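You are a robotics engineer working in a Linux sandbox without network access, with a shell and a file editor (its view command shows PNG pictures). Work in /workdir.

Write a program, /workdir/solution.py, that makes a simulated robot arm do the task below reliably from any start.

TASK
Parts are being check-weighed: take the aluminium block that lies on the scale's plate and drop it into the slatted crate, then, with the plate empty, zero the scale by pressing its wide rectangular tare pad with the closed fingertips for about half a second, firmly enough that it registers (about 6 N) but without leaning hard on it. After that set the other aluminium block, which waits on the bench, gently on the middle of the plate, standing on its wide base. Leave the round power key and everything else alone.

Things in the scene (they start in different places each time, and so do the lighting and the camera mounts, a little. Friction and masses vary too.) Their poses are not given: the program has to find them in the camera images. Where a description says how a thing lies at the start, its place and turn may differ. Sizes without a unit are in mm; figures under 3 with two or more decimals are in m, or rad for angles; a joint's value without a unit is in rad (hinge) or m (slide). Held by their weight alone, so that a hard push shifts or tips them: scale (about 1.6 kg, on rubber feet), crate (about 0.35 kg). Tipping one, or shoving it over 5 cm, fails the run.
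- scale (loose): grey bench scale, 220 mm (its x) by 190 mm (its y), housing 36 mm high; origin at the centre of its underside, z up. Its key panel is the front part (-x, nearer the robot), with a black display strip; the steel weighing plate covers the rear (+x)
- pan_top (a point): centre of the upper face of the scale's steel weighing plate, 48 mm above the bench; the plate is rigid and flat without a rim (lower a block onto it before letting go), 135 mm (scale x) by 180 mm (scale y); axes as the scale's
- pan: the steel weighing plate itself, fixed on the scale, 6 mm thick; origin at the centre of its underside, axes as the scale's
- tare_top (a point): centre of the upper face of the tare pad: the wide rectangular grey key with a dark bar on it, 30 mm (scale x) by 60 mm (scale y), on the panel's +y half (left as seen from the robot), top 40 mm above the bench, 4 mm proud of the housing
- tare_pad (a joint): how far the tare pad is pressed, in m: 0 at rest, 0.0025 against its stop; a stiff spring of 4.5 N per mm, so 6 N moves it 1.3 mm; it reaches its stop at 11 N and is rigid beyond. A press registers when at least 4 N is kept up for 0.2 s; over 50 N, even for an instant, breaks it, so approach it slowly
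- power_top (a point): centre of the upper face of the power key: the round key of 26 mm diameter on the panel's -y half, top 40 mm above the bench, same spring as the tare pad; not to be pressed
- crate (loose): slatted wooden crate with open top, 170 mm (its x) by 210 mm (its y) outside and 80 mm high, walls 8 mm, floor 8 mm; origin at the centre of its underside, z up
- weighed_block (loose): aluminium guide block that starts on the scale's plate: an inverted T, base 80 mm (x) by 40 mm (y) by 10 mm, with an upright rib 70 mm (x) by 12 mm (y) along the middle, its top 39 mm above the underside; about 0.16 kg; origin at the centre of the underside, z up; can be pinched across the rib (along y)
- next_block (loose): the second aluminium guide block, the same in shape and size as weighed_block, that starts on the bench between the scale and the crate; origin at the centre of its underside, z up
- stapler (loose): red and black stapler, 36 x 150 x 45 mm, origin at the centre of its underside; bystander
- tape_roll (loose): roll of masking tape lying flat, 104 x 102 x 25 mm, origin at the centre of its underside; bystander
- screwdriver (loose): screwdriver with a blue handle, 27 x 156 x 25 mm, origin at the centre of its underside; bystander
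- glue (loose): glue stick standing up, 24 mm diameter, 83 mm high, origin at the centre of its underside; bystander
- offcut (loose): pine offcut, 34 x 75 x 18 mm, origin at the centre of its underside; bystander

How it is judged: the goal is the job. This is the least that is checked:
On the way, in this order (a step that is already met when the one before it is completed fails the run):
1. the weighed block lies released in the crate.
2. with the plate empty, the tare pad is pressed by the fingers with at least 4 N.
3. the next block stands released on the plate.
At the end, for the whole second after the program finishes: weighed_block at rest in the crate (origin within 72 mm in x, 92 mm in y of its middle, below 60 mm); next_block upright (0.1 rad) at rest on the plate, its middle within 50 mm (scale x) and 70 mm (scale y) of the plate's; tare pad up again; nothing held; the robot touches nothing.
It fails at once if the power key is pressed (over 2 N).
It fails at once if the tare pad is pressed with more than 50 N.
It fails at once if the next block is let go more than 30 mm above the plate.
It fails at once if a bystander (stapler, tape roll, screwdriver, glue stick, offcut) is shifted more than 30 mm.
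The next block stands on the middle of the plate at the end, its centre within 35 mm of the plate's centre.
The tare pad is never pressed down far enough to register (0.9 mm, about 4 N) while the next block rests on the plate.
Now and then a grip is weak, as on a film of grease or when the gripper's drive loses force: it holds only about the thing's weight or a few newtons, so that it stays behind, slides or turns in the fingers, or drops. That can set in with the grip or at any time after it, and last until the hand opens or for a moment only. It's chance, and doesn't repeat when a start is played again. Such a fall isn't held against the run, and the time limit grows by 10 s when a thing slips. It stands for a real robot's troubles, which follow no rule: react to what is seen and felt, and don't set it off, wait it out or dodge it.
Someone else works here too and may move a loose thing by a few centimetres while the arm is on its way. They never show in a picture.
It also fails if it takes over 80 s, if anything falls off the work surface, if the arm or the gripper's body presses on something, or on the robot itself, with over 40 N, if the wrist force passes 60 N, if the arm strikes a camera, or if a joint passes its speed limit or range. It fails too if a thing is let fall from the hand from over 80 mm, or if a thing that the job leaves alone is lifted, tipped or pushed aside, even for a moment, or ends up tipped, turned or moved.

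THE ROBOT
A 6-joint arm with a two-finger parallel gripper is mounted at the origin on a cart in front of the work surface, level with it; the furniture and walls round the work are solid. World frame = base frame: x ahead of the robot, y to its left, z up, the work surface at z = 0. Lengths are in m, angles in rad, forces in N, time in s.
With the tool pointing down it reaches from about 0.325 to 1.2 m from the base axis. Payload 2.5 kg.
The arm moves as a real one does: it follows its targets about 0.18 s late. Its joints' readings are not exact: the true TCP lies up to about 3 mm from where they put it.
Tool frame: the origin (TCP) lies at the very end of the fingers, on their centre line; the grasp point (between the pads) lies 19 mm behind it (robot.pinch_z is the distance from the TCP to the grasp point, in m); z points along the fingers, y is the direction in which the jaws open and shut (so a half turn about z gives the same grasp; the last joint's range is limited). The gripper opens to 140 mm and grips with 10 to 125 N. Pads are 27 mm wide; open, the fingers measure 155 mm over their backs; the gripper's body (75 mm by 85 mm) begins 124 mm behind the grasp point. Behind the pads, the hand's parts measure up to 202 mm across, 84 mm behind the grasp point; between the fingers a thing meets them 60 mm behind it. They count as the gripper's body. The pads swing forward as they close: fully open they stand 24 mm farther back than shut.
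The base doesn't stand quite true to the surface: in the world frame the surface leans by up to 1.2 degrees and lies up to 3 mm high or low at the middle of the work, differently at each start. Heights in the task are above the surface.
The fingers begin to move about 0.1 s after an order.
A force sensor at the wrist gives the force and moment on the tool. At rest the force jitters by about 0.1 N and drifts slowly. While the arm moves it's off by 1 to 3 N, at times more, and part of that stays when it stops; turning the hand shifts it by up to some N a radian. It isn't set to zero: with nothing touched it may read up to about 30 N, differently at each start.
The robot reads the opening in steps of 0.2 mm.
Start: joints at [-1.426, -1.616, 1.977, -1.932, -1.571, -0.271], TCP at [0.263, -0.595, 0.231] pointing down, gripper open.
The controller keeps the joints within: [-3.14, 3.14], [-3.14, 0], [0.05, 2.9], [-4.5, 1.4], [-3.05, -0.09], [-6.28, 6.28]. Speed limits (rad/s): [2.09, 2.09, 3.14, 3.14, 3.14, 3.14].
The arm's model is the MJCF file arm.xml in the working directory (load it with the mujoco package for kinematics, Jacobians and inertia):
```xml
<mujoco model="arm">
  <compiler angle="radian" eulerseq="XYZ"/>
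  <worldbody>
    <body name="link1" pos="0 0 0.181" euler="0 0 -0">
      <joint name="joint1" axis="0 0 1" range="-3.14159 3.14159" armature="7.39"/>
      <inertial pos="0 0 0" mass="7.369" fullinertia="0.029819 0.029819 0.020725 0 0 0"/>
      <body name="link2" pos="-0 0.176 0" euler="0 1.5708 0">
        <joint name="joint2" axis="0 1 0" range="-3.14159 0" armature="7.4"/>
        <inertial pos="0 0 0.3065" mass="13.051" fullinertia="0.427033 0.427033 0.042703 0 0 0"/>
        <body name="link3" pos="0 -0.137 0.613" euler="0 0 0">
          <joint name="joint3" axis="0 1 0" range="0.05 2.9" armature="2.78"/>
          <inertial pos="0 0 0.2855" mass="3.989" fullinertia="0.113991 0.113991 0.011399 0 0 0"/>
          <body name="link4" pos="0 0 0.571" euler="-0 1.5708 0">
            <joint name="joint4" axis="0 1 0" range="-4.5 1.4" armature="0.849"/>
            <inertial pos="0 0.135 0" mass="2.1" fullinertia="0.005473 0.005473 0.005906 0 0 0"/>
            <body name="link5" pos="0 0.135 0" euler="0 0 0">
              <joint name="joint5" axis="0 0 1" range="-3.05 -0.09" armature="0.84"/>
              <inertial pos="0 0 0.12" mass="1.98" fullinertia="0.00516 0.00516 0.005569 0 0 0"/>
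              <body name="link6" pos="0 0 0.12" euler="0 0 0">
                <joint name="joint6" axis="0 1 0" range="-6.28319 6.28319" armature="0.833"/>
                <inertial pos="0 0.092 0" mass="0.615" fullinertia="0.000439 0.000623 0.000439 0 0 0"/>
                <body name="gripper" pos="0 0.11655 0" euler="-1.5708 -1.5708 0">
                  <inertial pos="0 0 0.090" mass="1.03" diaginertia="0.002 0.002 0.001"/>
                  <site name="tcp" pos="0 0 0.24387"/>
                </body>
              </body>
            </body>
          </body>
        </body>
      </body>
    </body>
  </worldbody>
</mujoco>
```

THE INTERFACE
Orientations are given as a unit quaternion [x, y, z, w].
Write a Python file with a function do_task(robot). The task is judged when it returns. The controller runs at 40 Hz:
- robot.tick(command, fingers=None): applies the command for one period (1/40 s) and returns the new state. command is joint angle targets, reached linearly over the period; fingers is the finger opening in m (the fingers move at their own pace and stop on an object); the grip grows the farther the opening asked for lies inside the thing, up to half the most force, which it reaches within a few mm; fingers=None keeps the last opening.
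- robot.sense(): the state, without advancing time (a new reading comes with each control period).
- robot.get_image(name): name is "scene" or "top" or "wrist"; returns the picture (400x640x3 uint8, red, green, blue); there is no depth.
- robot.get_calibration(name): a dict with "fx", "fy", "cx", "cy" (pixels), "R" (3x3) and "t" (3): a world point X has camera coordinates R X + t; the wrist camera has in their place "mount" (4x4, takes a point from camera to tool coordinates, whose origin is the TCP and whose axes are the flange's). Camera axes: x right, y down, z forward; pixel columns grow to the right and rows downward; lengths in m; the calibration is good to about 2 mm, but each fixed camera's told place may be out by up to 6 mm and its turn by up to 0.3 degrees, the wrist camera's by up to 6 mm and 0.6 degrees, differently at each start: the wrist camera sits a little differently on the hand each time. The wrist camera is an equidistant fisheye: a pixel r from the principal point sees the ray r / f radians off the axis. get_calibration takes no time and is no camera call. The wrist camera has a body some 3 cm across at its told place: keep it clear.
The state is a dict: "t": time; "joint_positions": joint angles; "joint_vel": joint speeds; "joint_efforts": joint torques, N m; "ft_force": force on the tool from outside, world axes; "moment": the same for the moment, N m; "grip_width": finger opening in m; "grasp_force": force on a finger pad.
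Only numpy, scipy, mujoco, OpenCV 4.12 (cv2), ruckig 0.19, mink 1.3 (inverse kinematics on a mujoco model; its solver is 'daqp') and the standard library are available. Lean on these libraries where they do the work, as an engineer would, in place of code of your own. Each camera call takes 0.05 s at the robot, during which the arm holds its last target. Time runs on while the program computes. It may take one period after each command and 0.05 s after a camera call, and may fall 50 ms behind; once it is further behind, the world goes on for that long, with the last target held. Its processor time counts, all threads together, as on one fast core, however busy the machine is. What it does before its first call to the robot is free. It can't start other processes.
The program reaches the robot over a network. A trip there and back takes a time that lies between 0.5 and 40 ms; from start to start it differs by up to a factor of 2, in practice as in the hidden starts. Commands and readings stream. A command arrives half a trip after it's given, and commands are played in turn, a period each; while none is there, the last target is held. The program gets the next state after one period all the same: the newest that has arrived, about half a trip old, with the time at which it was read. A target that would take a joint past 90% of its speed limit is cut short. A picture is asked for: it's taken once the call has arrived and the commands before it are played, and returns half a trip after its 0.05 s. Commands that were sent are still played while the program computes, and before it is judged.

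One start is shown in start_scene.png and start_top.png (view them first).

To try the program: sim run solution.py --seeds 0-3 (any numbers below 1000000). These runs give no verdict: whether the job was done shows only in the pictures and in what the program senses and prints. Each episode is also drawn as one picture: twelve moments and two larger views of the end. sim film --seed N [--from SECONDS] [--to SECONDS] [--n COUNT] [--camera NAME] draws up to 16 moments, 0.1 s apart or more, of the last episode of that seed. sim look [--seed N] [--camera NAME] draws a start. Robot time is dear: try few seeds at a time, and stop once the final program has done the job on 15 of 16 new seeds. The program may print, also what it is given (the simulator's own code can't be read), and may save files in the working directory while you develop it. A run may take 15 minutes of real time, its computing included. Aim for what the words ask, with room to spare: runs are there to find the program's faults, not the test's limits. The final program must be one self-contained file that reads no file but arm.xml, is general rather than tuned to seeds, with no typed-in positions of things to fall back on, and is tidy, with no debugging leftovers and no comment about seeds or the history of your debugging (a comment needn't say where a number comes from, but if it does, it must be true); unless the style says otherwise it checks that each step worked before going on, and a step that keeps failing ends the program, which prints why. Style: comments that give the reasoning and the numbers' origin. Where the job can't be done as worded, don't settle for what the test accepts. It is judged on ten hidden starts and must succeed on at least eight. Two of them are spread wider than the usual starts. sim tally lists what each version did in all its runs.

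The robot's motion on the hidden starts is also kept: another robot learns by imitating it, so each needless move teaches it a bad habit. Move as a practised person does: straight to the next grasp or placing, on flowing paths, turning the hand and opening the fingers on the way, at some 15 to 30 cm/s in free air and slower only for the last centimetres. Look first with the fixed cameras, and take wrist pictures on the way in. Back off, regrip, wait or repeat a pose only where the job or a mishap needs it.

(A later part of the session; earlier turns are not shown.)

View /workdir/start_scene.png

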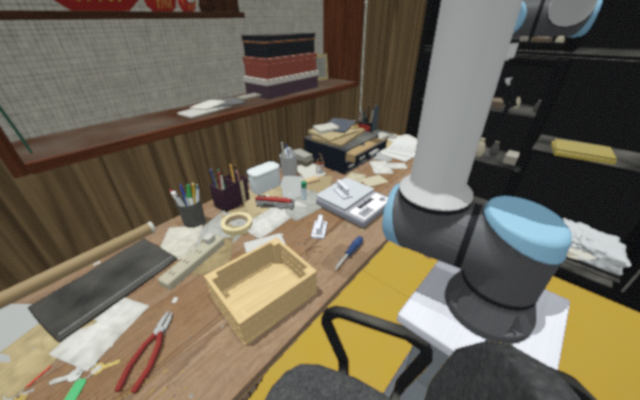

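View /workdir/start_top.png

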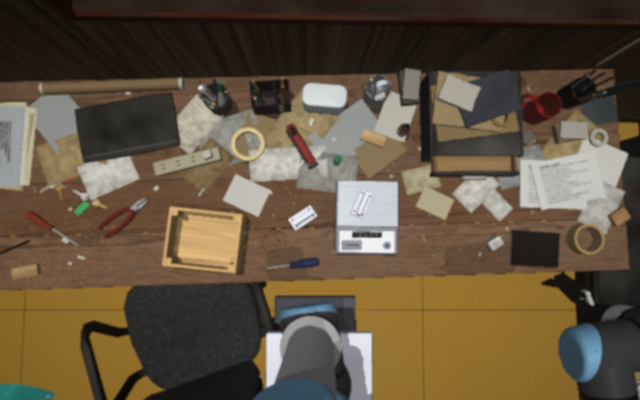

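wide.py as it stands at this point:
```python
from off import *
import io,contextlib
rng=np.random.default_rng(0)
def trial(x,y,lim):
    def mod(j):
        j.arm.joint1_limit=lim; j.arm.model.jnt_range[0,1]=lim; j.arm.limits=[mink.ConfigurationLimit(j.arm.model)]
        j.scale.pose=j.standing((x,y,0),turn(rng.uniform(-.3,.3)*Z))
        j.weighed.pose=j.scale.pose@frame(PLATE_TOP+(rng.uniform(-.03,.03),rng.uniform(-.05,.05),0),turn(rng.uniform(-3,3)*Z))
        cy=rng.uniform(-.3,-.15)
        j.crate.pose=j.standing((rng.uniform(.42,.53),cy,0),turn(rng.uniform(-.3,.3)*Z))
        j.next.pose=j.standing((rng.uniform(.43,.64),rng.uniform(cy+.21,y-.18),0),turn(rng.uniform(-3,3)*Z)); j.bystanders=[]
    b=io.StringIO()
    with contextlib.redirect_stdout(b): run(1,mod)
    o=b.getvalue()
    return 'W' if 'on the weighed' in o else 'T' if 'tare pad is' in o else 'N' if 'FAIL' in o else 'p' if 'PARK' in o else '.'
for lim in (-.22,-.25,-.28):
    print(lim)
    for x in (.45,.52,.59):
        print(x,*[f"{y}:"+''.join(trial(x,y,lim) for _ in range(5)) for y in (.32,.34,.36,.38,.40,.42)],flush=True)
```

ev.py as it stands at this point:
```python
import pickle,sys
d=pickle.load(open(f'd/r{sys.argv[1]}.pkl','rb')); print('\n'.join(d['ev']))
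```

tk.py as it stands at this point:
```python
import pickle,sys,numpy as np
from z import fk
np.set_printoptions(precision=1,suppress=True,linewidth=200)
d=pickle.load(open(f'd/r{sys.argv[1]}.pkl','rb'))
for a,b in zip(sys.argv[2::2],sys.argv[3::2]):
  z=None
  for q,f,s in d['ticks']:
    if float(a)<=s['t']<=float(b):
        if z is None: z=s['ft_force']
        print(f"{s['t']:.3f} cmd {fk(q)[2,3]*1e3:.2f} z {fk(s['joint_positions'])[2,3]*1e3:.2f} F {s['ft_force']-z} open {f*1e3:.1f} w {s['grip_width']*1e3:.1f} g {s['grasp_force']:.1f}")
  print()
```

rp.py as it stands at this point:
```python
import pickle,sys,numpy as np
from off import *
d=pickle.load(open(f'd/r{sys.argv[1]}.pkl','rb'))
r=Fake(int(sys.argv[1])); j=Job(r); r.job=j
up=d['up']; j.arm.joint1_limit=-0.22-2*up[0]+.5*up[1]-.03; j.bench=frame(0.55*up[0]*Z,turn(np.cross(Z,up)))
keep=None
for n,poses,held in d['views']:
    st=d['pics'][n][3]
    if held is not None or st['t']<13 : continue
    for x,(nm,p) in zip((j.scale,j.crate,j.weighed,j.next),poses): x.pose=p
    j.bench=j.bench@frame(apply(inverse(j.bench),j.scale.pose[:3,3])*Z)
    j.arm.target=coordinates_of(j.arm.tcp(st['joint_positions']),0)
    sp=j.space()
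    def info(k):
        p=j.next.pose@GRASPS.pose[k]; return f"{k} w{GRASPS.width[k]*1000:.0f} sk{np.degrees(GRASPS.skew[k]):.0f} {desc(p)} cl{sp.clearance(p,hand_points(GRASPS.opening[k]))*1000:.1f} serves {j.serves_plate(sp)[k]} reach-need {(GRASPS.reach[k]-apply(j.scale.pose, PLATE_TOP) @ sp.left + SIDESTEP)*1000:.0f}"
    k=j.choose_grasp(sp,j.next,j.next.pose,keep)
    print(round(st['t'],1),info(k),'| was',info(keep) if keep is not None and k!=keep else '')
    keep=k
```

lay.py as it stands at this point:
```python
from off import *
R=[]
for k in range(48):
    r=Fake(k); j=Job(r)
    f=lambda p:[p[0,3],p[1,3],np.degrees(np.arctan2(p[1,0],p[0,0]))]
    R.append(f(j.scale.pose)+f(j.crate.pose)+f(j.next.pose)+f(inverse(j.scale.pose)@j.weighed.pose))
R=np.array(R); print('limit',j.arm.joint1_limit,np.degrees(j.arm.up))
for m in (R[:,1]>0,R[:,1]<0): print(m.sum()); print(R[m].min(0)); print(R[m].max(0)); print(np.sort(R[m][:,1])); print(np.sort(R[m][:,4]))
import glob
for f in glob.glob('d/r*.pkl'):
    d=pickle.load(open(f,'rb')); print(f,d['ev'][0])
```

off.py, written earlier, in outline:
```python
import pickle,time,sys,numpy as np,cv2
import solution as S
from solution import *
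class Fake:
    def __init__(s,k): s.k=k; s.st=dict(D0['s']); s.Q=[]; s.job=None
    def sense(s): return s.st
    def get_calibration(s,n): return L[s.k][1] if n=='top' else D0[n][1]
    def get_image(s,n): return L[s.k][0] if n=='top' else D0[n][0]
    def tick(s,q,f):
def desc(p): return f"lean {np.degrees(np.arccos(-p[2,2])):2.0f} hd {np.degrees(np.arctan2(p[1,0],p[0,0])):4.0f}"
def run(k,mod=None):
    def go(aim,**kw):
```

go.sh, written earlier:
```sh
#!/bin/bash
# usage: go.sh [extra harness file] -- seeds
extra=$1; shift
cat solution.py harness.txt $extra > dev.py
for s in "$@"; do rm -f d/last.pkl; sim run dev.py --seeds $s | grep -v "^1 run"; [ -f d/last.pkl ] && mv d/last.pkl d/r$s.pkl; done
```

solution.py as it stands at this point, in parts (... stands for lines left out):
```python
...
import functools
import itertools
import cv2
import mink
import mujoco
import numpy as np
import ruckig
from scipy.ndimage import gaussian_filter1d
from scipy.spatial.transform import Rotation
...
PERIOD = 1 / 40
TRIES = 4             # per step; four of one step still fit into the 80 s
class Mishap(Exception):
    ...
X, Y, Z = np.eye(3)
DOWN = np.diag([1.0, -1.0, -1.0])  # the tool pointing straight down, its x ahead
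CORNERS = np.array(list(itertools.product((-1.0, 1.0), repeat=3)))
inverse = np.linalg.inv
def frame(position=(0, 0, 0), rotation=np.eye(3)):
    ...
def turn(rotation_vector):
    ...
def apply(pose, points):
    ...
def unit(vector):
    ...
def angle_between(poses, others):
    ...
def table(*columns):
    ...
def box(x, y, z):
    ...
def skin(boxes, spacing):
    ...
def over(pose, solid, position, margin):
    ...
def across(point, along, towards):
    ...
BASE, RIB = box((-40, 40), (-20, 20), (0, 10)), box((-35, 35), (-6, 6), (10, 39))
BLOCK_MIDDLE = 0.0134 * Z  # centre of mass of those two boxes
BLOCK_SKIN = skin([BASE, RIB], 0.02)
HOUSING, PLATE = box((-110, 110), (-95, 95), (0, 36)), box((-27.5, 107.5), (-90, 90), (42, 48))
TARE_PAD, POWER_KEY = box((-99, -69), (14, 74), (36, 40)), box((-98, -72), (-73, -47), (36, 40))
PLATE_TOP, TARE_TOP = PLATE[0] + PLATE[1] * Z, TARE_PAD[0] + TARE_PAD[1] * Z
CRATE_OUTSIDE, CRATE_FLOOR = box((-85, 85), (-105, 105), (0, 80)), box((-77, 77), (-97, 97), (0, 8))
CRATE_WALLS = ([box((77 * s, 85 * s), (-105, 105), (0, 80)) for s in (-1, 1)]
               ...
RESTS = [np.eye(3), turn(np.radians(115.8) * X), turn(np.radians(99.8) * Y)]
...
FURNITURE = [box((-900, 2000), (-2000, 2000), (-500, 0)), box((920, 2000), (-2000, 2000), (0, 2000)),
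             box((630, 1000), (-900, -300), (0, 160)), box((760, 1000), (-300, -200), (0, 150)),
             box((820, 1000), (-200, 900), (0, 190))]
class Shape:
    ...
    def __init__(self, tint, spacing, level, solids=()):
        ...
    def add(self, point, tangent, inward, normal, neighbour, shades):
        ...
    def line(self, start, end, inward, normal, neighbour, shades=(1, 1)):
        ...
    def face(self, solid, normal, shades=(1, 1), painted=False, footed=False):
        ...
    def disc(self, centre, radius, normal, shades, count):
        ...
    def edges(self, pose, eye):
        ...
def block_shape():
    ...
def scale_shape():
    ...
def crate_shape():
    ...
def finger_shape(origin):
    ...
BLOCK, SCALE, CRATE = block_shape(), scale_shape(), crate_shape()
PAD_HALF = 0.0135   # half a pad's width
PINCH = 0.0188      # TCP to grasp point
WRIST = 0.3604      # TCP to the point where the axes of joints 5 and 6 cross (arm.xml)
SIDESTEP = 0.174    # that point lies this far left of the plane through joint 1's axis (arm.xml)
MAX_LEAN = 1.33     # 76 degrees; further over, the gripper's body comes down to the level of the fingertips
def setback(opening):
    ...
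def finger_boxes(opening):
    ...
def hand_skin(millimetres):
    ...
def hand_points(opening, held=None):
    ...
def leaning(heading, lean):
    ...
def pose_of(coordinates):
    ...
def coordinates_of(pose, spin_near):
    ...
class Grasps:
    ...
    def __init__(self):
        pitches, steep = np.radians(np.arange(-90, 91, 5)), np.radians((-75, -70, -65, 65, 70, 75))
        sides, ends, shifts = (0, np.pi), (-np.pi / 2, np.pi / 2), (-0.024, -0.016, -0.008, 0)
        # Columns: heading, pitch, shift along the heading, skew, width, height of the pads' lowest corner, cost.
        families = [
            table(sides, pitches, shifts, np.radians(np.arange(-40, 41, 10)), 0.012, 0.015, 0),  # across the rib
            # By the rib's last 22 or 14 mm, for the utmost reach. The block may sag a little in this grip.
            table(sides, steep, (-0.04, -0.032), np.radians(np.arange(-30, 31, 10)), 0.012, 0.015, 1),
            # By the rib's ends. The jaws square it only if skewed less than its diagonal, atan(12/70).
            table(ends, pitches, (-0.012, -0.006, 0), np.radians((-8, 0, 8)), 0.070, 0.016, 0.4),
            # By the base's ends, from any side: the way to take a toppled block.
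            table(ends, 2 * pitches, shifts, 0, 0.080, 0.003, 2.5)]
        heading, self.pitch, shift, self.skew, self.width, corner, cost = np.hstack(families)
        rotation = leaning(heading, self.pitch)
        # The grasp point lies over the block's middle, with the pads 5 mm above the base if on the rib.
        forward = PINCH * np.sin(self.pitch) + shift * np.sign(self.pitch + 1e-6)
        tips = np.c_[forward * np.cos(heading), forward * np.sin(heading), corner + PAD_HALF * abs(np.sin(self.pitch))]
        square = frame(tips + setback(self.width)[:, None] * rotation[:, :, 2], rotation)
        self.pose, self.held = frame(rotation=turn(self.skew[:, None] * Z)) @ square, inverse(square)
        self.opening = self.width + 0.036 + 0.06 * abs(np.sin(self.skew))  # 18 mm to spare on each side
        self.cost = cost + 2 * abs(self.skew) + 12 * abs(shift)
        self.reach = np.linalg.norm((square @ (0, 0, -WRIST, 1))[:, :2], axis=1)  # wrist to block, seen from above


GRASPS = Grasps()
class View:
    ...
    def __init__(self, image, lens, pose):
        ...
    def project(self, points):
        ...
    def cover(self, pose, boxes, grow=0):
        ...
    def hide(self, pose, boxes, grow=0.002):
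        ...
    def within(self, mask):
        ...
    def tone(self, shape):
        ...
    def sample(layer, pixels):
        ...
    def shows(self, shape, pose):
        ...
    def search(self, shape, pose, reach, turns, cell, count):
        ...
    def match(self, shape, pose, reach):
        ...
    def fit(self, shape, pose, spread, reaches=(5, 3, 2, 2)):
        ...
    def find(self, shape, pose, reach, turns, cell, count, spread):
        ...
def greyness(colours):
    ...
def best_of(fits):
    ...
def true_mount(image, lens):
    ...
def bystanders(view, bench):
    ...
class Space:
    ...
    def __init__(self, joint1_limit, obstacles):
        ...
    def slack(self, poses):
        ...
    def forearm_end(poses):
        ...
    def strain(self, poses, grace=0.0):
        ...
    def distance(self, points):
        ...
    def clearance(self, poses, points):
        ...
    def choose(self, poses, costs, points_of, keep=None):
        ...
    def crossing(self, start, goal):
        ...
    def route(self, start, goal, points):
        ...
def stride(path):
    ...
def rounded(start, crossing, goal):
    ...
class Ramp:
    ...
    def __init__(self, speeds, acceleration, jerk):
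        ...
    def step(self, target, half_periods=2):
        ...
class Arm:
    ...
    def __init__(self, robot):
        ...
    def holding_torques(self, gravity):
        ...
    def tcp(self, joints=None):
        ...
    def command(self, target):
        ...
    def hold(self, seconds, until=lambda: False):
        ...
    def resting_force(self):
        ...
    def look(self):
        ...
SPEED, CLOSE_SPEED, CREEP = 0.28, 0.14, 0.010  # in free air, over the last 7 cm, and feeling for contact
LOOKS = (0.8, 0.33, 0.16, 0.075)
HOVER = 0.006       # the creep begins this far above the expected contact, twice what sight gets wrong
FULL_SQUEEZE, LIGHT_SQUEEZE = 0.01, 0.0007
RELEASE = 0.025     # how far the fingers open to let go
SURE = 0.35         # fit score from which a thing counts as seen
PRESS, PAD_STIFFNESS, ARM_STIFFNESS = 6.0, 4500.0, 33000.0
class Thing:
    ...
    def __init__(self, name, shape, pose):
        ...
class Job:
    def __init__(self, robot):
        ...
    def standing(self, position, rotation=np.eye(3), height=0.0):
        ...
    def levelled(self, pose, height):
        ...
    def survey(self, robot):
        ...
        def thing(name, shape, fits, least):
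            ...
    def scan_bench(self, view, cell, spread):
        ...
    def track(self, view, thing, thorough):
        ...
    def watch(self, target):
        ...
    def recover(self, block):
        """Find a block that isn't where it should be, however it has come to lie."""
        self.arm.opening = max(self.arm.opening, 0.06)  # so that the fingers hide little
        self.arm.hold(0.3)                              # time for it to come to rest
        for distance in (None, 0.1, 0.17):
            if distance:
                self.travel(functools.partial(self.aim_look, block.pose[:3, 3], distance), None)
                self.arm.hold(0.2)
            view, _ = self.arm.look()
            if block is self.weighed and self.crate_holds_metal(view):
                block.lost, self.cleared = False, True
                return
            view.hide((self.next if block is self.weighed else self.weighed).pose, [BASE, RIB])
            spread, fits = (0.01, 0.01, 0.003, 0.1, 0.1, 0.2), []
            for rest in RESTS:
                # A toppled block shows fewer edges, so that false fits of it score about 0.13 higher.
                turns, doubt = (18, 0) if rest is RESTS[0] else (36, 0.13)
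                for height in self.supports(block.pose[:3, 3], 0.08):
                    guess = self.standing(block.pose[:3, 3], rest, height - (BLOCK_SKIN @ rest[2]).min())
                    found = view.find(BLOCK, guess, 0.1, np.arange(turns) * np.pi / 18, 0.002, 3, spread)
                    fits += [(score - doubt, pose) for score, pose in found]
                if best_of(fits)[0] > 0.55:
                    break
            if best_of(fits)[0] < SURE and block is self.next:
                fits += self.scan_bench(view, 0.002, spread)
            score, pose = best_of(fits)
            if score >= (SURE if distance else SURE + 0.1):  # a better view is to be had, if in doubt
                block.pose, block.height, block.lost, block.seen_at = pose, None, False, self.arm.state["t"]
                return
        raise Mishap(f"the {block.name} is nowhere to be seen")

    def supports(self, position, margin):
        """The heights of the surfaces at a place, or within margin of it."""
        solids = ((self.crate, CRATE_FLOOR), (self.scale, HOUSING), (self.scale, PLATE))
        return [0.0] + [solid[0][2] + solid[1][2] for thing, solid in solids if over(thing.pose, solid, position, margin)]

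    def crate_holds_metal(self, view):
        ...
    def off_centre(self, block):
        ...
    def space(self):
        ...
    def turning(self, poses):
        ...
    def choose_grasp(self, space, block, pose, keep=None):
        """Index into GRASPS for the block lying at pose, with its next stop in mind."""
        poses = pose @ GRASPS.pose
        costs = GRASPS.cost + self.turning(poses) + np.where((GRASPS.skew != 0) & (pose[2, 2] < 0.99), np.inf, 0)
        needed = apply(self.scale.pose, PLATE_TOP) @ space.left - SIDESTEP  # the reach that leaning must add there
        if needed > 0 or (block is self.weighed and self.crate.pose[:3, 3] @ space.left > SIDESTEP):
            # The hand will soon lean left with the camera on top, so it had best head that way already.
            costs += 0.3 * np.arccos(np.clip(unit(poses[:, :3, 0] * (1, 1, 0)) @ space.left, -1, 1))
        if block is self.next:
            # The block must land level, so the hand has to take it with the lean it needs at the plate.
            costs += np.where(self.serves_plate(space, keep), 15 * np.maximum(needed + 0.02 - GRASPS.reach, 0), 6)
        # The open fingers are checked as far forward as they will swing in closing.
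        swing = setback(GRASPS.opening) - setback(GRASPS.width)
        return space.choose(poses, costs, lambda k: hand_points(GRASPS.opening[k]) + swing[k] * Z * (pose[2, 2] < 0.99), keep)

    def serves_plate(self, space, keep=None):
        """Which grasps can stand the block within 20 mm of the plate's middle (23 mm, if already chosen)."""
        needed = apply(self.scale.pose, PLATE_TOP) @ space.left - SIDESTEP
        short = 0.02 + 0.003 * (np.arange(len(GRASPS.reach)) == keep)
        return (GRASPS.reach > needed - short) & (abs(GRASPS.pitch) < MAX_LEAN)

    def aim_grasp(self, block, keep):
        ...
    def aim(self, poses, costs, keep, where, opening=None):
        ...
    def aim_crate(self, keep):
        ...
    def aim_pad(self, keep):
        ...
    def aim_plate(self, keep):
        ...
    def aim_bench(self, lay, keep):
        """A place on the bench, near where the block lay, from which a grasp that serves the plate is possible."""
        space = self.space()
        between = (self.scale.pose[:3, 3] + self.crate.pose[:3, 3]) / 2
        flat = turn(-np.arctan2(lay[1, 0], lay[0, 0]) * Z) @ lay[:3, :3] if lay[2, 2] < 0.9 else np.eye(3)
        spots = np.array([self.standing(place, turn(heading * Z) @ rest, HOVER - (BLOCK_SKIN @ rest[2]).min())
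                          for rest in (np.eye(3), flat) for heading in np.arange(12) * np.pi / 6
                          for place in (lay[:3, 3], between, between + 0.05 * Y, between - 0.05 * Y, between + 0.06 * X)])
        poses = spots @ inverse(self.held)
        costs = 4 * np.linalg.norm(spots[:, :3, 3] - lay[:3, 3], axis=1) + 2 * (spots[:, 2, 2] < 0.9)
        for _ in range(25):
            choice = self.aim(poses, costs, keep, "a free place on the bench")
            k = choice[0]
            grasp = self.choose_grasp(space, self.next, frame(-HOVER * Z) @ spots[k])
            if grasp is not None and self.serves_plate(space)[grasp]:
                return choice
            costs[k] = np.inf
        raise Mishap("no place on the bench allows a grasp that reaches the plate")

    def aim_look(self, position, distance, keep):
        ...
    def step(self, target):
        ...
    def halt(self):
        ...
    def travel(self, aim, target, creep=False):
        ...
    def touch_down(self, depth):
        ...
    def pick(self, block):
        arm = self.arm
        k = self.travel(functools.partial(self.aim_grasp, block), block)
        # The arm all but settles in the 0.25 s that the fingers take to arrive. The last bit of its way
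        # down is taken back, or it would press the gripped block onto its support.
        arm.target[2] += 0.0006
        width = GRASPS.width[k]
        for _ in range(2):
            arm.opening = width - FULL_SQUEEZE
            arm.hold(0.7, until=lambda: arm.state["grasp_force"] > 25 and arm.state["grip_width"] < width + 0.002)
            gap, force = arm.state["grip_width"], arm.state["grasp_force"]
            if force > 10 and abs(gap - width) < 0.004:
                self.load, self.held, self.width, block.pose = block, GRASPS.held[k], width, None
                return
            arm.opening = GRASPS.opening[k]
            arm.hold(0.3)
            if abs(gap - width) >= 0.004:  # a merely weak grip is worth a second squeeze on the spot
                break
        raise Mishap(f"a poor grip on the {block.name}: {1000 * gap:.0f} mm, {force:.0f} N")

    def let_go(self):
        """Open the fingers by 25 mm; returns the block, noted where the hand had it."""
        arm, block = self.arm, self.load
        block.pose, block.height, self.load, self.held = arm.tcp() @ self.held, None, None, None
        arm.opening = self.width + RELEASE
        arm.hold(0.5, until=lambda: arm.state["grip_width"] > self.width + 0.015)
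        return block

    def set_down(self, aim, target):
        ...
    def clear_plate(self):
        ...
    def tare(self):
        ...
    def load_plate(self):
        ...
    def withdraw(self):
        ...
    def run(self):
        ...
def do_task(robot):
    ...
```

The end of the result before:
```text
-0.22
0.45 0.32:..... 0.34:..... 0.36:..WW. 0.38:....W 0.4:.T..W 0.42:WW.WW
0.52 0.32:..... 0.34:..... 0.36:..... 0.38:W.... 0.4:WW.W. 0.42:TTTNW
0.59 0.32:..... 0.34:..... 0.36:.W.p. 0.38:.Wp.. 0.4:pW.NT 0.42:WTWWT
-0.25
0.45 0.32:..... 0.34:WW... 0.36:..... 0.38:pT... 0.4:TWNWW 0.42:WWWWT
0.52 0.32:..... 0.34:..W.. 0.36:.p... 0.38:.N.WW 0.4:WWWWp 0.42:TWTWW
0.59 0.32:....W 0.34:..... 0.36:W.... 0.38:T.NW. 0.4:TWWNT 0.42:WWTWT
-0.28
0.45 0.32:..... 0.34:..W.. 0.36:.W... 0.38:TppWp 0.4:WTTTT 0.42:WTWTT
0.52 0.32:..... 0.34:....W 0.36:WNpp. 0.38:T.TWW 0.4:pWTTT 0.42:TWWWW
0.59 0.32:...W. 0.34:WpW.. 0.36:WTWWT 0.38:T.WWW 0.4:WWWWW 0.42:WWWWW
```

```bash
cd /workdir && python3 - <<'E'
s=open('solution.py').read()
def rep(a,b,n=1):
    global s
    assert s.count(a)==n,(a,s.count(a))
    s=s.replace(a,b)
rep('''            # By the rib's ends.''','''            # Far askew, with the tips short of the rib's far end: one pad swings the block round by the near end.
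            table(sides, steep, (-0.032, -0.024), np.radians((-60, -50, 50, 60)), 0.012, 0.015, 1.5),
            # By the rib's ends.''')
rep("np.radians(np.arange(-30, 31, 10)), 0.012, 0.015, 1)","np.radians(np.arange(-40, 41, 10)), 0.012, 0.015, 1)")
open('solution.py','w').write(s)
E
python3 wide.py; ./go.sh "" 39; python3 ev.py 39 | grep -v "track\|watch"
```

```text
-0.22
0.45 0.32:..... 0.34:..... 0.36:..W.. 0.38:..... 0.4:.T..W 0.42:WW.WT
0.52 0.32:..... 0.34:..... 0.36:..... 0.38:..... 0.4:WW.W. 0.42:TTTNW
0.59 0.32:..... 0.34:..... 0.36:...p. 0.38:.Wp.. 0.4:pW.NT 0.42:WTWWT
-0.25
0.45 0.32:..... 0.34:..... 0.36:..... 0.38:pT... 0.4:TWNWT 0.42:TWWTT
0.52 0.32:..... 0.34:..... 0.36:.p... 0.38:.N..W 0.4:pWWTp 0.42:TWTTW
0.59 0.32:..... 0.34:..... 0.36:W.... 0.38:T.N.. 0.4:TWWNT 0.42:WWTWT
-0.28
0.45 0.32:..... 0.34:..... 0.36:..... 0.38:TppWp 0.4:WTTTT 0.42:WTTTT
0.52 0.32:..... 0.34:..... 0.36:WNpp. 0.38:T.TWW 0.4:pWTTT 0.42:TWWWW
0.59 0.32:..... 0.34:.pW.. 0.36:WTWpT 0.38:T.TWT 0.4:WWWWW 0.42:WWWWW
seed 39: ran (22.35 s, 0.17 s of it while the program computed)
  peaks (forces smoothed over 0.04 s; joint_speed as a share of its limit): {'wrist_N': 28.71, 'joint_speed': 0.33}
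  printed:
    loading the plate, at 15.6 s: the next block slipped out of the fingers
    done: the next block stands 0 mm from the plate's middle
seed 39 drawn, picture: /workdir/pics/film_24_39.png
0.00 up [-0.928 -0.759] limit -0.224 tipshift [2.184 1.532 3.195] 0.9
0.00 top scale [458.8 307.9   0.5] yaw -6 tilt 1
0.00 top crate [ 500.9 -119.1    0.5] yaw -8 tilt 1
0.00 top weighed block [488.3 284.4  49.1] yaw -51 tilt 1
0.00 top next block [453.8  80.2  -1.8] yaw 27 tilt 1
      route L=1.17 top=0.231 16ms
5.14 ARRIVED 2405 [482.1 296.7  78.5] yaw 110 tilt 55 slack 33
5.52 PICKED 0.009682 61.60893229636713
      route L=0.58 top=0.154 28ms
8.27 ARRIVED 756 [ 495.6 -102.9   48.9] yaw 100 tilt 48 slack 411
8.53 METAL 3872
      route L=0.62 top=0.129 36ms
11.42 ARRIVED 1147 [378.7 366.3  60.1] yaw 95 tilt 58 slack 24
12.04 TOUCH mm above expected 1.7
      route L=0.39 top=0.093 4ms
14.65 ARRIVED 3543 [453.5  81.5  21. ] yaw 109 tilt 40 slack 197
14.97 PICKED 0.066538 59.67741464730352
      route L=0.33 top=0.133 8ms
15.99 RECOVERED [0.65, 0.38, 0.21] [464.7  80.4   1.6] yaw 57 tilt 1 91ms
      route L=0.19 top=0.096 4ms
17.38 ARRIVED 1005 [466.5  92.4  26.5] yaw 78 tilt 46 slack 240
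17.76 PICKED 0.009064 63.5937357045259
      route L=0.31 top=0.136 4ms
19.55 ARRIVED 90 [500.4 315.7  83.1] yaw 76 tilt 46 slack 14
20.00 TOUCH mm above expected 3.4
```

```bash
cd /workdir && python3 tk.py 39 14.5 16.1; python3 ev.py 39 | sed -n '/12.04/,$p'; sim film --seed 39 --from 14.5 --to 16.0 --n 12 --camera wrist
```

```text
14.500 cmd 23.12 z 41.32 F [0. 0. 0.] open 114.4 w 114.3 g 0.0
14.525 cmd 22.14 z 38.72 F [ 0.   0.3 -0.2] open 114.4 w 114.3 g 0.0
14.550 cmd 21.52 z 36.24 F [ 0.2  0.3 -0.8] open 114.4 w 114.3 g 0.0
14.575 cmd 21.18 z 33.93 F [ 0.1 -0.1 -0.9] open 114.4 w 114.3 g 0.0
14.600 cmd 21.03 z 31.85 F [ 0.4  0.1 -0.9] open 114.4 w 114.3 g 0.0
14.625 cmd 21.00 z 30.03 F [-0.   0.2 -0.8] open 114.4 w 114.3 g 0.0
14.650 cmd 21.00 z 28.40 F [ 0.5  0.1 -1. ] open 114.4 w 114.3 g 0.0
14.675 cmd 21.60 z 27.00 F [ 0.   0.4 -0.9] open 60.0 w 114.3 g 0.0
14.700 cmd 21.60 z 25.84 F [-0.1  0.2 -0.8] open 60.0 w 114.3 g 0.0
14.725 cmd 21.60 z 24.92 F [ 0.4  0.1 -0.7] open 60.0 w 114.3 g 0.0
14.750 cmd 21.60 z 24.19 F [ 0.4  0.1 -0.6] open 60.0 w 114.3 g 0.0
14.775 cmd 21.60 z 23.64 F [ 0.3 -0.  -0.6] open 60.0 w 113.5 g 0.0
14.800 cmd 21.60 z 23.20 F [ 0.5 -0.1 -0.9] open 60.0 w 108.4 g 0.0
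14.825 cmd 21.60 z 22.86 F [ 0.1  0.  -0.7] open 60.0 w 102.4 g 0.0
14.850 cmd 21.60 z 22.59 F [ 0.4 -0.1 -0.6] open 60.0 w 96.2 g 0.0
14.875 cmd 21.60 z 22.38 F [ 0.3 -0.  -0.5] open 60.0 w 90.0 g 0.0
14.900 cmd 21.60 z 22.21 F [ 0.3  0.2 -0.4] open 60.0 w 83.6 g 0.0
14.925 cmd 21.60 z 22.08 F [ 0.2 -0.  -0.6] open 60.0 w 77.5 g 0.0
14.950 cmd 21.60 z 21.98 F [ 0.2  0.  -0.4] open 60.0 w 71.3 g 0.1
14.975 cmd 21.60 z 22.08 F [-7.8 -5.7 50. ] open 60.0 w 66.5 g 59.7
15.000 cmd 21.61 z 22.36 F [-6.2 -3.  27.9] open 60.0 w 66.5 g 60.4
15.025 cmd 21.71 z 22.37 F [-5.3 -3.2 27.4] open 60.0 w 66.5 g 60.4
15.050 cmd 21.98 z 22.36 F [-5.6 -3.3 28.3] open 60.0 w 66.5 g 60.5
15.075 cmd 22.49 z 22.36 F [-5.8 -3.2 28.5] open 60.0 w 66.5 g 60.5
15.100 cmd 23.35 z 22.38 F [-5.5 -2.9 27. ] open 60.0 w 66.5 g 60.4
15.125 cmd 24.61 z 22.42 F [-4.8 -2.3 23.6] open 60.0 w 66.3 g 60.8
15.150 cmd 26.30 z 22.52 F [-3.5 -0.8 16.7] open 60.0 w 66.3 g 61.6
15.175 cmd 28.41 z 22.56 F [ 0.6  0.1 -3.2] open 60.0 w 66.1 g 63.9
15.200 cmd 30.95 z 22.77 F [ 0.3  0.2 -3.4] open 60.0 w 66.1 g 63.8
15.225 cmd 33.92 z 23.26 F [ 0.3  0.6 -2.9] open 60.0 w 66.9 g 50.8
15.250 cmd 37.33 z 24.05 F [ 0.7  0.5 -2.6] open 60.0 w 68.8 g 21.5
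15.275 cmd 41.19 z 25.15 F [-1.   0.1 -2. ] open 60.0 w 69.4 g 11.0
15.300 cmd 45.48 z 26.56 F [ 0.   0.2 -1.5] open 60.0 w 69.6 g 7.4
15.325 cmd 50.15 z 28.32 F [ 0.1  0.2 -1.3] open 60.0 w 69.6 g 1.8
15.350 cmd 54.99 z 30.42 F [-1.5 -0.8 -0.7] open 60.0 w 66.3 g 0.9
15.375 cmd 59.72 z 32.87 F [-0.3  0.4 -1.5] open 60.0 w 61.2 g 0.0
15.400 cmd 59.72 z 35.70 F [-0.2 -0.2 -1.2] open 95.0 w 60.2 g 0.0
15.425 cmd 59.72 z 38.82 F [ 0.5  0.  -0.8] open 95.0 w 59.9 g 0.0
15.450 cmd 59.72 z 41.98 F [ 0.4 -0.   0.3] open 95.0 w 59.9 g 0.0
15.475 cmd 59.72 z 44.94 F [0.5 0.  0.5] open 95.0 w 59.9 g 0.0
15.500 cmd 59.72 z 47.55 F [0.5 0.  1.4] open 95.0 w 61.0 g 0.0
15.525 cmd 59.72 z 49.80 F [ 0.5 -0.2  1. ] open 95.0 w 65.9 g 0.0
15.550 cmd 59.72 z 51.69 F [ 0.3 -0.1  1. ] open 95.0 w 71.9 g 0.0
15.575 cmd 59.72 z 53.26 F [-0.   0.3  1. ] open 95.0 w 78.3 g 0.0
15.600 cmd 59.72 z 54.54 F [0.1 0.1 0.7] open 95.0 w 84.5 g 0.0
15.625 cmd 59.72 z 55.58 F [-0.4  0.3  0.8] open 95.0 w 90.6 g 0.0
15.650 cmd 59.72 z 56.42 F [-0.4  0.1  0.6] open 95.0 w 94.3 g 0.0
15.675 cmd 59.72 z 57.10 F [-0.8 -0.   0.2] open 95.0 w 95.0 g 0.0
15.700 cmd 59.72 z 57.64 F [-0.5  0.2 -0. ] open 95.0 w 95.0 g 0.0
15.725 cmd 59.72 z 58.07 F [-0.3  0.  -0.2] open 95.0 w 95.0 g 0.0
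15.750 cmd 59.72 z 58.41 F [-0.2  0.2 -0.4] open 95.0 w 95.0 g 0.0
15.775 cmd 59.72 z 58.68 F [-0.2  0.1 -0.3] open 95.0 w 95.0 g 0.0
15.800 cmd 59.72 z 58.90 F [-0.1  0.3 -0.5] open 95.0 w 95.0 g 0.0
15.825 cmd 59.72 z 59.07 F [-0.1  0.2 -0.4] open 95.0 w 95.0 g 0.0
15.850 cmd 59.72 z 59.21 F [-0.3  0.3 -0.4] open 95.0 w 95.0 g 0.0
15.875 cmd 59.72 z 59.32 F [-0.2  0.4 -0.3] open 95.0 w 95.0 g 0.0
15.900 cmd 59.72 z 59.40 F [-0.2  0.4 -0.3] open 95.0 w 95.0 g 0.0
15.925 cmd 59.72 z 59.47 F [-0.3  0.3 -0.3] open 95.0 w 95.0 g 0.0
16.017 cmd 59.74 z 59.61 F [-0.1  0.3 -0.2] open 95.0 w 95.0 g 0.0
16.042 cmd 59.83 z 59.64 F [-0.2  0.4 -0.2] open 95.0 w 95.0 g 0.0
16.067 cmd 60.09 z 59.65 F [-0.2  0.3 -0.2] open 95.0 w 95.0 g 0.0
16.092 cmd 60.59 z 59.68 F [-0.2  0.3 -0.3] open 95.0 w 95.0 g 0.0

12.04 TOUCH mm above expected 1.7
      route L=0.39 top=0.093 4ms
13.78    track scale [0.77] 0.77 [459.8 307.6   3.6] yaw -6 tilt 1 4ms
13.78  watch next block 15ms tcp [429.  172.6  89.2] yaw 104 tilt 47
14.10    track scale [0.78] 0.78 [459.7 307.9   2.7] yaw -6 tilt 1 6ms
14.10    track next block [0.67] 0.67 [454.8  78.9  -0.3] yaw 26 tilt 1 8ms
14.10  watch next block 20ms tcp [451.1  92.9  82.2] yaw 108 tilt 42
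14.65 ARRIVED 3543 [453.5  81.5  21. ] yaw 109 tilt 40 slack 197
14.97 PICKED 0.066538 59.67741464730352
      route L=0.33 top=0.133 8ms
15.99 RECOVERED [0.65, 0.38, 0.21] [464.7  80.4   1.6] yaw 57 tilt 1 91ms
      route L=0.19 top=0.096 4ms
16.81    track scale [0.78] 0.78 [458.7 307.7   2.1] yaw -6 tilt 1 6ms
16.81    track next block [0.64] 0.64 [464.   79.9   1.7] yaw 57 tilt 1 8ms
16.81  watch next block 20ms tcp [461.5  69.   87. ] yaw 87 tilt 44
17.38 ARRIVED 1005 [466.5  92.4  26.5] yaw 78 tilt 46 slack 240
17.76 PICKED 0.009064 63.5937357045259
      route L=0.31 top=0.136 4ms
18.73    track scale [0.79] 0.79 [458.7 307.9   3.6] yaw -6 tilt 1 7ms
18.73  watch scale 13ms tcp [479.8 184.8 106.9] yaw 77 tilt 46
19.02    track scale [0.82] 0.82 [458.5 307.9   3.6] yaw -6 tilt 1 4ms
19.02  watch scale 17ms tcp [491.6 261.3 128.9] yaw 76 tilt 46
19.55 ARRIVED 90 [500.4 315.7  83.1] yaw 76 tilt 46 slack 14
20.00 TOUCH mm above expected 3.4
21.04    track scale [0.71] 0.71 [458.5 307.9   3.6] yaw -6 tilt 1 12ms
21.04    track next block [0.6, 0.6, 0.2] 0.6 [497.6 303.7  55.4] yaw 75 tilt 1 52ms
21.04  watch next block 74ms tcp [494.1 291.3 140.3] yaw 76 tilt 46
picture: /workdir/pics/part_6_39.png
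```

View /workdir/pics/part_6_39.png

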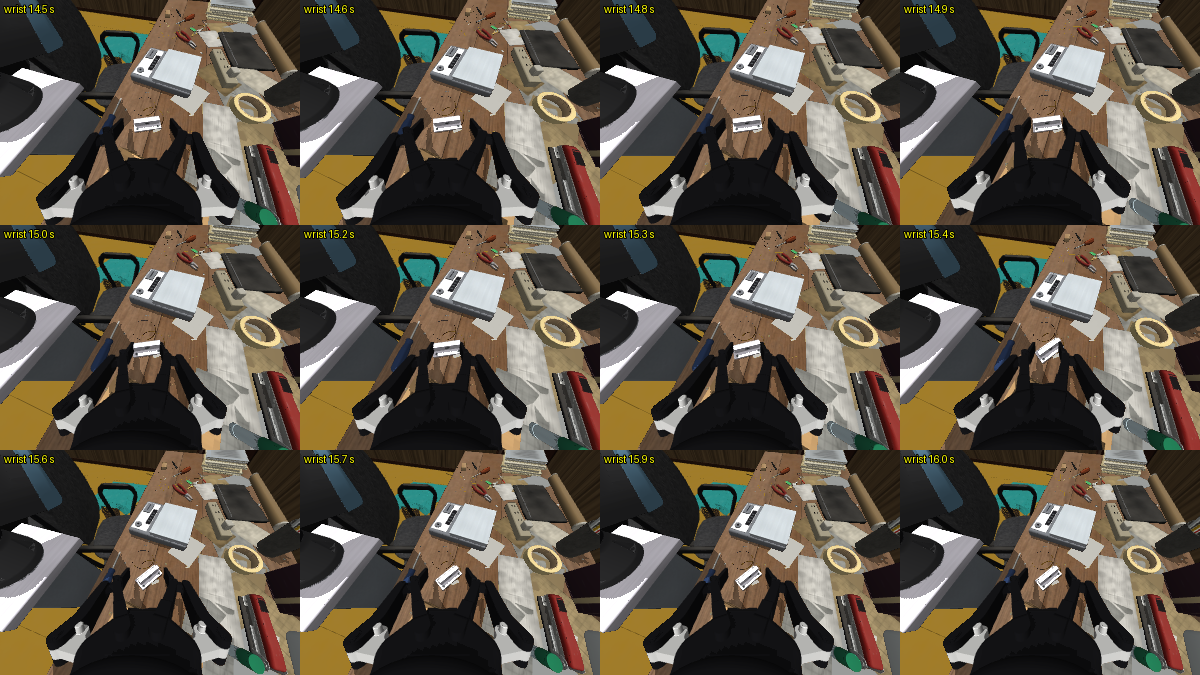

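```bash
cd /workdir && python3 - <<'E'
s=open('solution.py').read()
def rep(a,b,n=1):
    global s
    assert s.count(a)==n,(a,s.count(a))
    s=s.replace(a,b)
rep('''            # By the rib's ends. The jaws square it only if skewed less than its diagonal, atan(12/70).
            table(ends, pitches, (-0.012, -0.006, 0), np.radians((-8, 0, 8)), 0.070, 0.016, 0.4),
''','''            # By the rib's ends. At a pinch it may be skewed, but by less than its diagonal, atan(12/70).
            table(ends, pitches, (-0.006, 0), 0, 0.070, 0.015, 0.4),
            table(ends, steep, (-0.011, -0.006), np.radians((-8, 0, 8)), 0.070, 0.015, 1.5),
''')
a=s.index("        # The arm all but settles"); b=s.index("            gap, force = arm.state[\"grip_width\"]")
s=s[:a]+'''        width, ceiling = GRASPS.width[k], arm.target[2] + 0.002
        for _ in range(2):
            arm.opening = width - FULL_SQUEEZE
            for _ in range(round(0.7 / PERIOD)):
                if arm.state["grasp_force"] > 25 and arm.state["grip_width"] < width + 0.002:
                    break
                # The closing pads swing forward and would press the block onto its support. So the hand
                # starts to rise when they are 25 mm, or 0.1 s, from touching it.
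                if arm.state["grip_width"] < width + 0.025:
                    arm.target[2] = min(arm.target[2] + 0.0005, ceiling)
                arm.command(arm.target)
'''+s[b:]
rep('''block.pose, block.height, block.lost, block.seen_at = pose, None, False, self.arm.state["t"]
''','''block.lost, block.seen_at = False, self.arm.state["t"]
                self.settle(block, pose)
''')
rep('''    def supports(self, position, margin):''','''    def settle(self, block, pose):
        """Note a block's pose. If it is upright on a known surface, that gives its height better than sight."""
        on_bench = inverse(self.bench) @ pose
        surface = min(self.supports(pose[:3, 3], 0), key=lambda height: abs(height - on_bench[2, 3]))
        upright = on_bench[2, 2] > 0.99 and abs(surface - on_bench[2, 3]) < 0.008
        block.pose, block.height = (self.levelled(pose, surface), surface) if upright else (pose, None)

    def supports(self, position, margin):''')
rep('''        block.pose, block.height, self.load, self.held = arm.tcp() @ self.held, None, None, None
''','''        self.settle(block, arm.tcp() @ self.held)
        self.load, self.held = None, None
''')
open('solution.py','w').write(s)
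E
python3 rp.py 39 | head -3
cat > f1.txt <<'E'
# force the far-askew grasp on the weighed block and the parking path on the next block
_cg=Job.choose_grasp
def cg(j,space,block,pose,keep=None):
    saved=GRASPS.cost.copy()
    if block is j.weighed: GRASPS.cost[abs(GRASPS.skew)<1.0]+=20
    elif not hasattr(j,'parked'):
        j.serves_plate=lambda sp,keep=None: np.ones(len(saved),bool); GRASPS.cost[abs(GRASPS.pitch)>0.2]+=20
    r=_cg(j,space,block,pose,keep); GRASPS.cost[:]=saved; j.__dict__.pop('serves_plate',None); return r
Job.choose_grasp=cg
_ab=Job.aim_bench
def ab(j,*a): j.parked=True; return _ab(j,*a)
Job.aim_bench=ab
E
./go.sh f1.txt 39; python3 ev.py 39 | grep -v "track\|watch"
```

```text
13.8 3102 w70 sk0 lean 40 hd  117 cl-3.9 serves True reach-need -10 | was 
14.1 3102 w70 sk0 lean 40 hd  117 cl-4.3 serves True reach-need -10 | was 
16.8 1005 w12 sk20 lean 46 hd   78 cl2.4 serves True reach-need 9 | was 3102 w70 sk0 lean 39 hd  148 cl-10.5 serves True reach-need -9
seed 39: ran (29.36 s, 0.18 s of it while the program computed)
  peaks (forces smoothed over 0.04 s; joint_speed as a share of its limit): {'wrist_N': 18.92, 'joint_speed': 0.61}
  printed:
    loading the plate, at 16.9 s: the next block was set down for a grasp that reaches the plate
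    loading the plate, at 22.7 s: the next block was set down for a grasp that reaches the plate
    done: the next block stands 1 mm from the plate's middle
seed 39 drawn, picture: /workdir/pics/film_25_39.png
0.00 up [-0.928 -0.759] limit -0.224 tipshift [2.184 1.532 3.195] 0.9
0.00 top scale [458.8 307.9   0.5] yaw -6 tilt 1
0.00 top crate [ 500.9 -119.1    0.5] yaw -8 tilt 1
0.00 top weighed block [488.3 284.4  49.1] yaw -51 tilt 1
0.00 top next block [453.8  80.2  -1.8] yaw 27 tilt 1
      route L=1.17 top=0.231 32ms
5.16 ARRIVED 2405 [482.1 296.6  78.5] yaw 110 tilt 55 slack 32
5.53 PICKED 0.009682 61.479014620244925
      route L=0.58 top=0.154 28ms
8.28 ARRIVED 756 [ 495.6 -102.9   48.9] yaw 100 tilt 48 slack 411
8.55 METAL 3875
      route L=0.62 top=0.129 28ms
11.43 ARRIVED 1147 [378.7 366.6  59.9] yaw 95 tilt 58 slack 23
12.06 TOUCH mm above expected 1.7
      route L=0.50 top=0.093 8ms
14.98 ARRIVED 724 [434.8  70.4  19.6] yaw 26 tilt 11 slack 54
15.28 PICKED 0.008858 62.99512982368469
      route L=0.10 top=0.072 12ms
16.31 ARRIVED 5 [436.2  66.7  25.8] yaw 30 tilt 11 slack 60
16.71 TOUCH mm above expected 4.0
      route L=0.47 top=0.104 24ms
      route L=0.20 top=0.099 8ms
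20.13 ARRIVED 3089 [454.3  77.9  12.5] yaw 120 tilt 5 slack 26
20.43 PICKED 0.067156 62.80732828192413
      route L=0.18 top=0.074 4ms
21.81 ARRIVED 60 [454.1  79.2  18.1] yaw 90 tilt 6 slack 32
22.46 TOUCH mm above expected 1.3
      route L=0.22 top=0.080 4ms
24.18 ARRIVED 3105 [454.   92.9  21. ] yaw 91 tilt 46 slack 235
24.48 PICKED 0.067156 61.64274113587453
      route L=0.32 top=0.133 8ms
26.28 ARRIVED 426 [498.9 318.5  80.6] yaw 86 tilt 46 slack 9
27.01 TOUCH mm above expected 0.6
```

```bash
cd /workdir && python3 - <<'E'
s=open('solution.py').read()
def rep(a,b,n=1):
    global s
    assert s.count(a)==n,(a,s.count(a))
    s=s.replace(a,b)
rep('''+ 2 * (spots[:, 2, 2] < 0.9)
''','''+ 2 * (spots[:, 2, 2] < 0.9)
        costs += 1 - abs(spots[:, :3, 0] @ space.left)  # a rib that points left suits a leaning hand best
''')
rep('''            grasp = self.choose_grasp(space, self.next, frame(-HOVER * Z) @ spots[k])
            if grasp is not None and self.serves_plate(space)[grasp]:
                return choice
''','''            parked = frame(-HOVER * Z) @ spots[k]
            grasp = self.choose_grasp(space, self.next, parked)
            # That grasp mustn't cut into any margin, or the next picture might rule it out.
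            if (grasp is not None and self.serves_plate(space)[grasp]
                    and space.clearance(parked @ GRASPS.pose[grasp], hand_points(GRASPS.opening[grasp])) > -0.001):
                return choice
''')
open('solution.py','w').write(s)
E
python3 tk.py 39 5.35 5.7 15.15 15.45 20.25 20.6 24.3 24.7; python3 lay.py >/dev/null; python3 - <<'E'
from off import *
for k in (1,3,5,9,13,18,19,20,24,27):
    j=Job(Fake(k)); p=j.weighed.pose; print(k,p[:3,3],round(np.degrees(np.arctan2(p[1,0],p[0,0]))))
E
```

```text
5.358 cmd 78.46 z 79.74 F [0. 0. 0.] open 2.0 w 50.3 g 0.0
5.383 cmd 78.46 z 79.48 F [-0.1  0.1  0. ] open 2.0 w 44.1 g 0.0
5.408 cmd 78.46 z 79.27 F [ 0.2 -0.   0.1] open 2.0 w 37.9 g 0.0
5.433 cmd 78.46 z 79.10 F [1.7 0.2 0.7] open 2.0 w 31.5 g 0.4
5.458 cmd 78.96 z 78.99 F [-0.6  0.1  1. ] open 2.0 w 25.3 g 0.8
5.483 cmd 79.46 z 78.86 F [ 1.  -0.1  0.3] open 2.0 w 19.2 g 0.1
5.508 cmd 79.96 z 78.81 F [ 0.6 -0.1  0.3] open 2.0 w 12.8 g 0.3
5.533 cmd 80.46 z 78.90 F [-0.6 -0.   4.4] open 2.0 w 9.7 g 61.5
5.558 cmd 80.47 z 78.99 F [ 0.4  0.2 -1. ] open 2.0 w 9.7 g 61.3
5.583 cmd 80.56 z 79.08 F [ 0.1  0.2 -1.4] open 2.0 w 9.7 g 61.3
5.608 cmd 80.81 z 79.21 F [ 0.2  0.2 -1.4] open 2.0 w 9.7 g 61.3
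5.633 cmd 81.29 z 79.38 F [ 0.3  0.4 -1.4] open 2.0 w 9.7 g 61.3
5.658 cmd 82.07 z 79.57 F [ 0.2  0.4 -1.3] open 2.0 w 9.7 g 61.3
5.683 cmd 83.24 z 79.79 F [ 0.2  0.5 -1.4] open 2.0 w 9.7 g 61.3

15.158 cmd 19.63 z 21.23 F [0. 0. 0.] open 2.0 w 36.0 g 0.0
15.183 cmd 20.13 z 20.90 F [-0.  -0.1 -0.2] open 2.0 w 29.9 g 0.0
15.208 cmd 20.63 z 20.63 F [ 0.1  0.  -0.1] open 2.0 w 23.5 g 0.0
15.233 cmd 21.13 z 20.45 F [ 0.2 -0.1  0. ] open 2.0 w 17.3 g 0.0
15.258 cmd 21.63 z 20.38 F [-3.5  1.1 10.4] open 2.0 w 11.3 g 11.7
15.283 cmd 21.63 z 20.71 F [ 1.4 -1.3  0. ] open 2.0 w 8.9 g 63.0
15.308 cmd 21.65 z 20.73 F [ 0.5 -0.2 -0.1] open 2.0 w 8.9 g 63.1
15.333 cmd 21.75 z 20.75 F [ 0.2  0.1 -0.9] open 2.0 w 8.9 g 63.1
15.358 cmd 22.02 z 20.77 F [-0.1  0.3 -1.3] open 2.0 w 8.9 g 63.1
15.383 cmd 22.56 z 20.84 F [-0.2  0.3 -1.9] open 2.0 w 8.9 g 63.1
15.408 cmd 23.44 z 20.95 F [-0.1  0.3 -1.8] open 2.0 w 8.9 g 63.1
15.433 cmd 24.75 z 21.10 F [ 0.   0.1 -2. ] open 2.0 w 8.9 g 63.1

20.258 cmd 12.48 z 15.35 F [0. 0. 0.] open 60.0 w 105.1 g 0.0
20.283 cmd 12.48 z 14.76 F [-0.   0.2 -0.1] open 60.0 w 100.1 g 0.0
20.308 cmd 12.48 z 14.28 F [-0.1  0.2 -0.1] open 60.0 w 93.9 g 0.0
20.333 cmd 12.98 z 13.90 F [0.  0.5 0.1] open 60.0 w 87.8 g 0.0
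20.358 cmd 13.48 z 13.61 F [0.3 0.3 0.1] open 60.0 w 81.6 g 0.0
20.383 cmd 13.98 z 13.39 F [0.3 0.2 0. ] open 60.0 w 75.4 g 0.0
20.408 cmd 14.48 z 13.28 F [ 1.6  5.9 22.3] open 60.0 w 69.2 g 13.0
20.433 cmd 14.48 z 13.79 F [1.9 0.1 8.8] open 60.0 w 67.2 g 62.8
20.458 cmd 14.49 z 13.91 F [1.3 0.2 3.6] open 60.0 w 67.2 g 63.0
20.483 cmd 14.60 z 13.93 F [ 1.2 -0.2  2.6] open 60.0 w 67.2 g 63.1
20.508 cmd 14.87 z 13.95 F [ 1.  -0.   0.8] open 60.0 w 67.2 g 63.3
20.533 cmd 15.41 z 13.97 F [ 0.6  0.  -1. ] open 60.0 w 67.2 g 63.6
20.558 cmd 16.29 z 13.99 F [ 0.1  0.  -2.1] open 60.0 w 67.2 g 63.7
20.583 cmd 17.59 z 14.09 F [ 0.2  0.1 -2.1] open 60.0 w 67.2 g 63.7

24.300 cmd 20.98 z 23.46 F [0. 0. 0.] open 60.0 w 105.1 g 0.0
24.325 cmd 20.98 z 22.95 F [ 0.2  0.2 -0.2] open 60.0 w 100.1 g 0.0
24.350 cmd 20.98 z 22.55 F [ 0.4 -0.1 -0.4] open 60.0 w 94.1 g 0.0
24.375 cmd 21.48 z 22.22 F [ 0.3 -0.2 -0.3] open 60.0 w 87.8 g 0.0
24.400 cmd 21.98 z 21.97 F [ 0.3 -0.1 -0.2] open 60.0 w 81.6 g 0.0
24.425 cmd 22.48 z 21.79 F [ 0.2  0.1 -0.2] open 60.0 w 75.4 g 0.0
24.450 cmd 22.98 z 21.71 F [ 0.8 -6.2 12.5] open 60.0 w 69.2 g 12.1
24.475 cmd 22.98 z 22.02 F [-1.9 -0.8 19. ] open 60.0 w 67.2 g 61.6
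24.500 cmd 22.99 z 22.15 F [-1.4 -0.6  7.5] open 60.0 w 67.2 g 62.6
24.525 cmd 23.09 z 22.21 F [0.8 0.1 1.5] open 60.0 w 67.2 g 63.2
24.550 cmd 23.35 z 22.25 F [ 0.2 -0.3 -1.7] open 60.0 w 67.2 g 63.5
24.575 cmd 23.87 z 22.30 F [ 0.  -0.1 -2.1] open 60.0 w 67.2 g 63.5
24.600 cmd 24.71 z 22.40 F [ 0.1  0.1 -2.2] open 60.0 w 67.2 g 63.5
24.625 cmd 25.96 z 22.55 F [ 0.1  0.1 -2.4] open 60.0 w 67.2 g 63.5
24.650 cmd 27.63 z 22.77 F [-0.1  0.  -2.7] open 60.0 w 67.2 g 63.6
24.675 cmd 29.73 z 23.10 F [-0.2  0.3 -2.9] open 60.0 w 67.2 g 63.6
24.700 cmd 32.24 z 23.57 F [-0.2  0.1 -3. ] open 60.0 w 67.2 g 63.6

1 [0.545 0.349 0.048] -66
3 [0.532 0.327 0.048] 56
5 [0.501 0.304 0.048] 14
9 [0.571 0.317 0.048] -50
13 [0.485 0.324 0.048] 2
18 [0.557 0.305 0.048] 23
19 [0.538 0.225 0.048] -63
20 [0.489 0.342 0.048] 11
24 [0.482 0.304 0.048] -9
27 [0.552 0.309 0.048] -13
```

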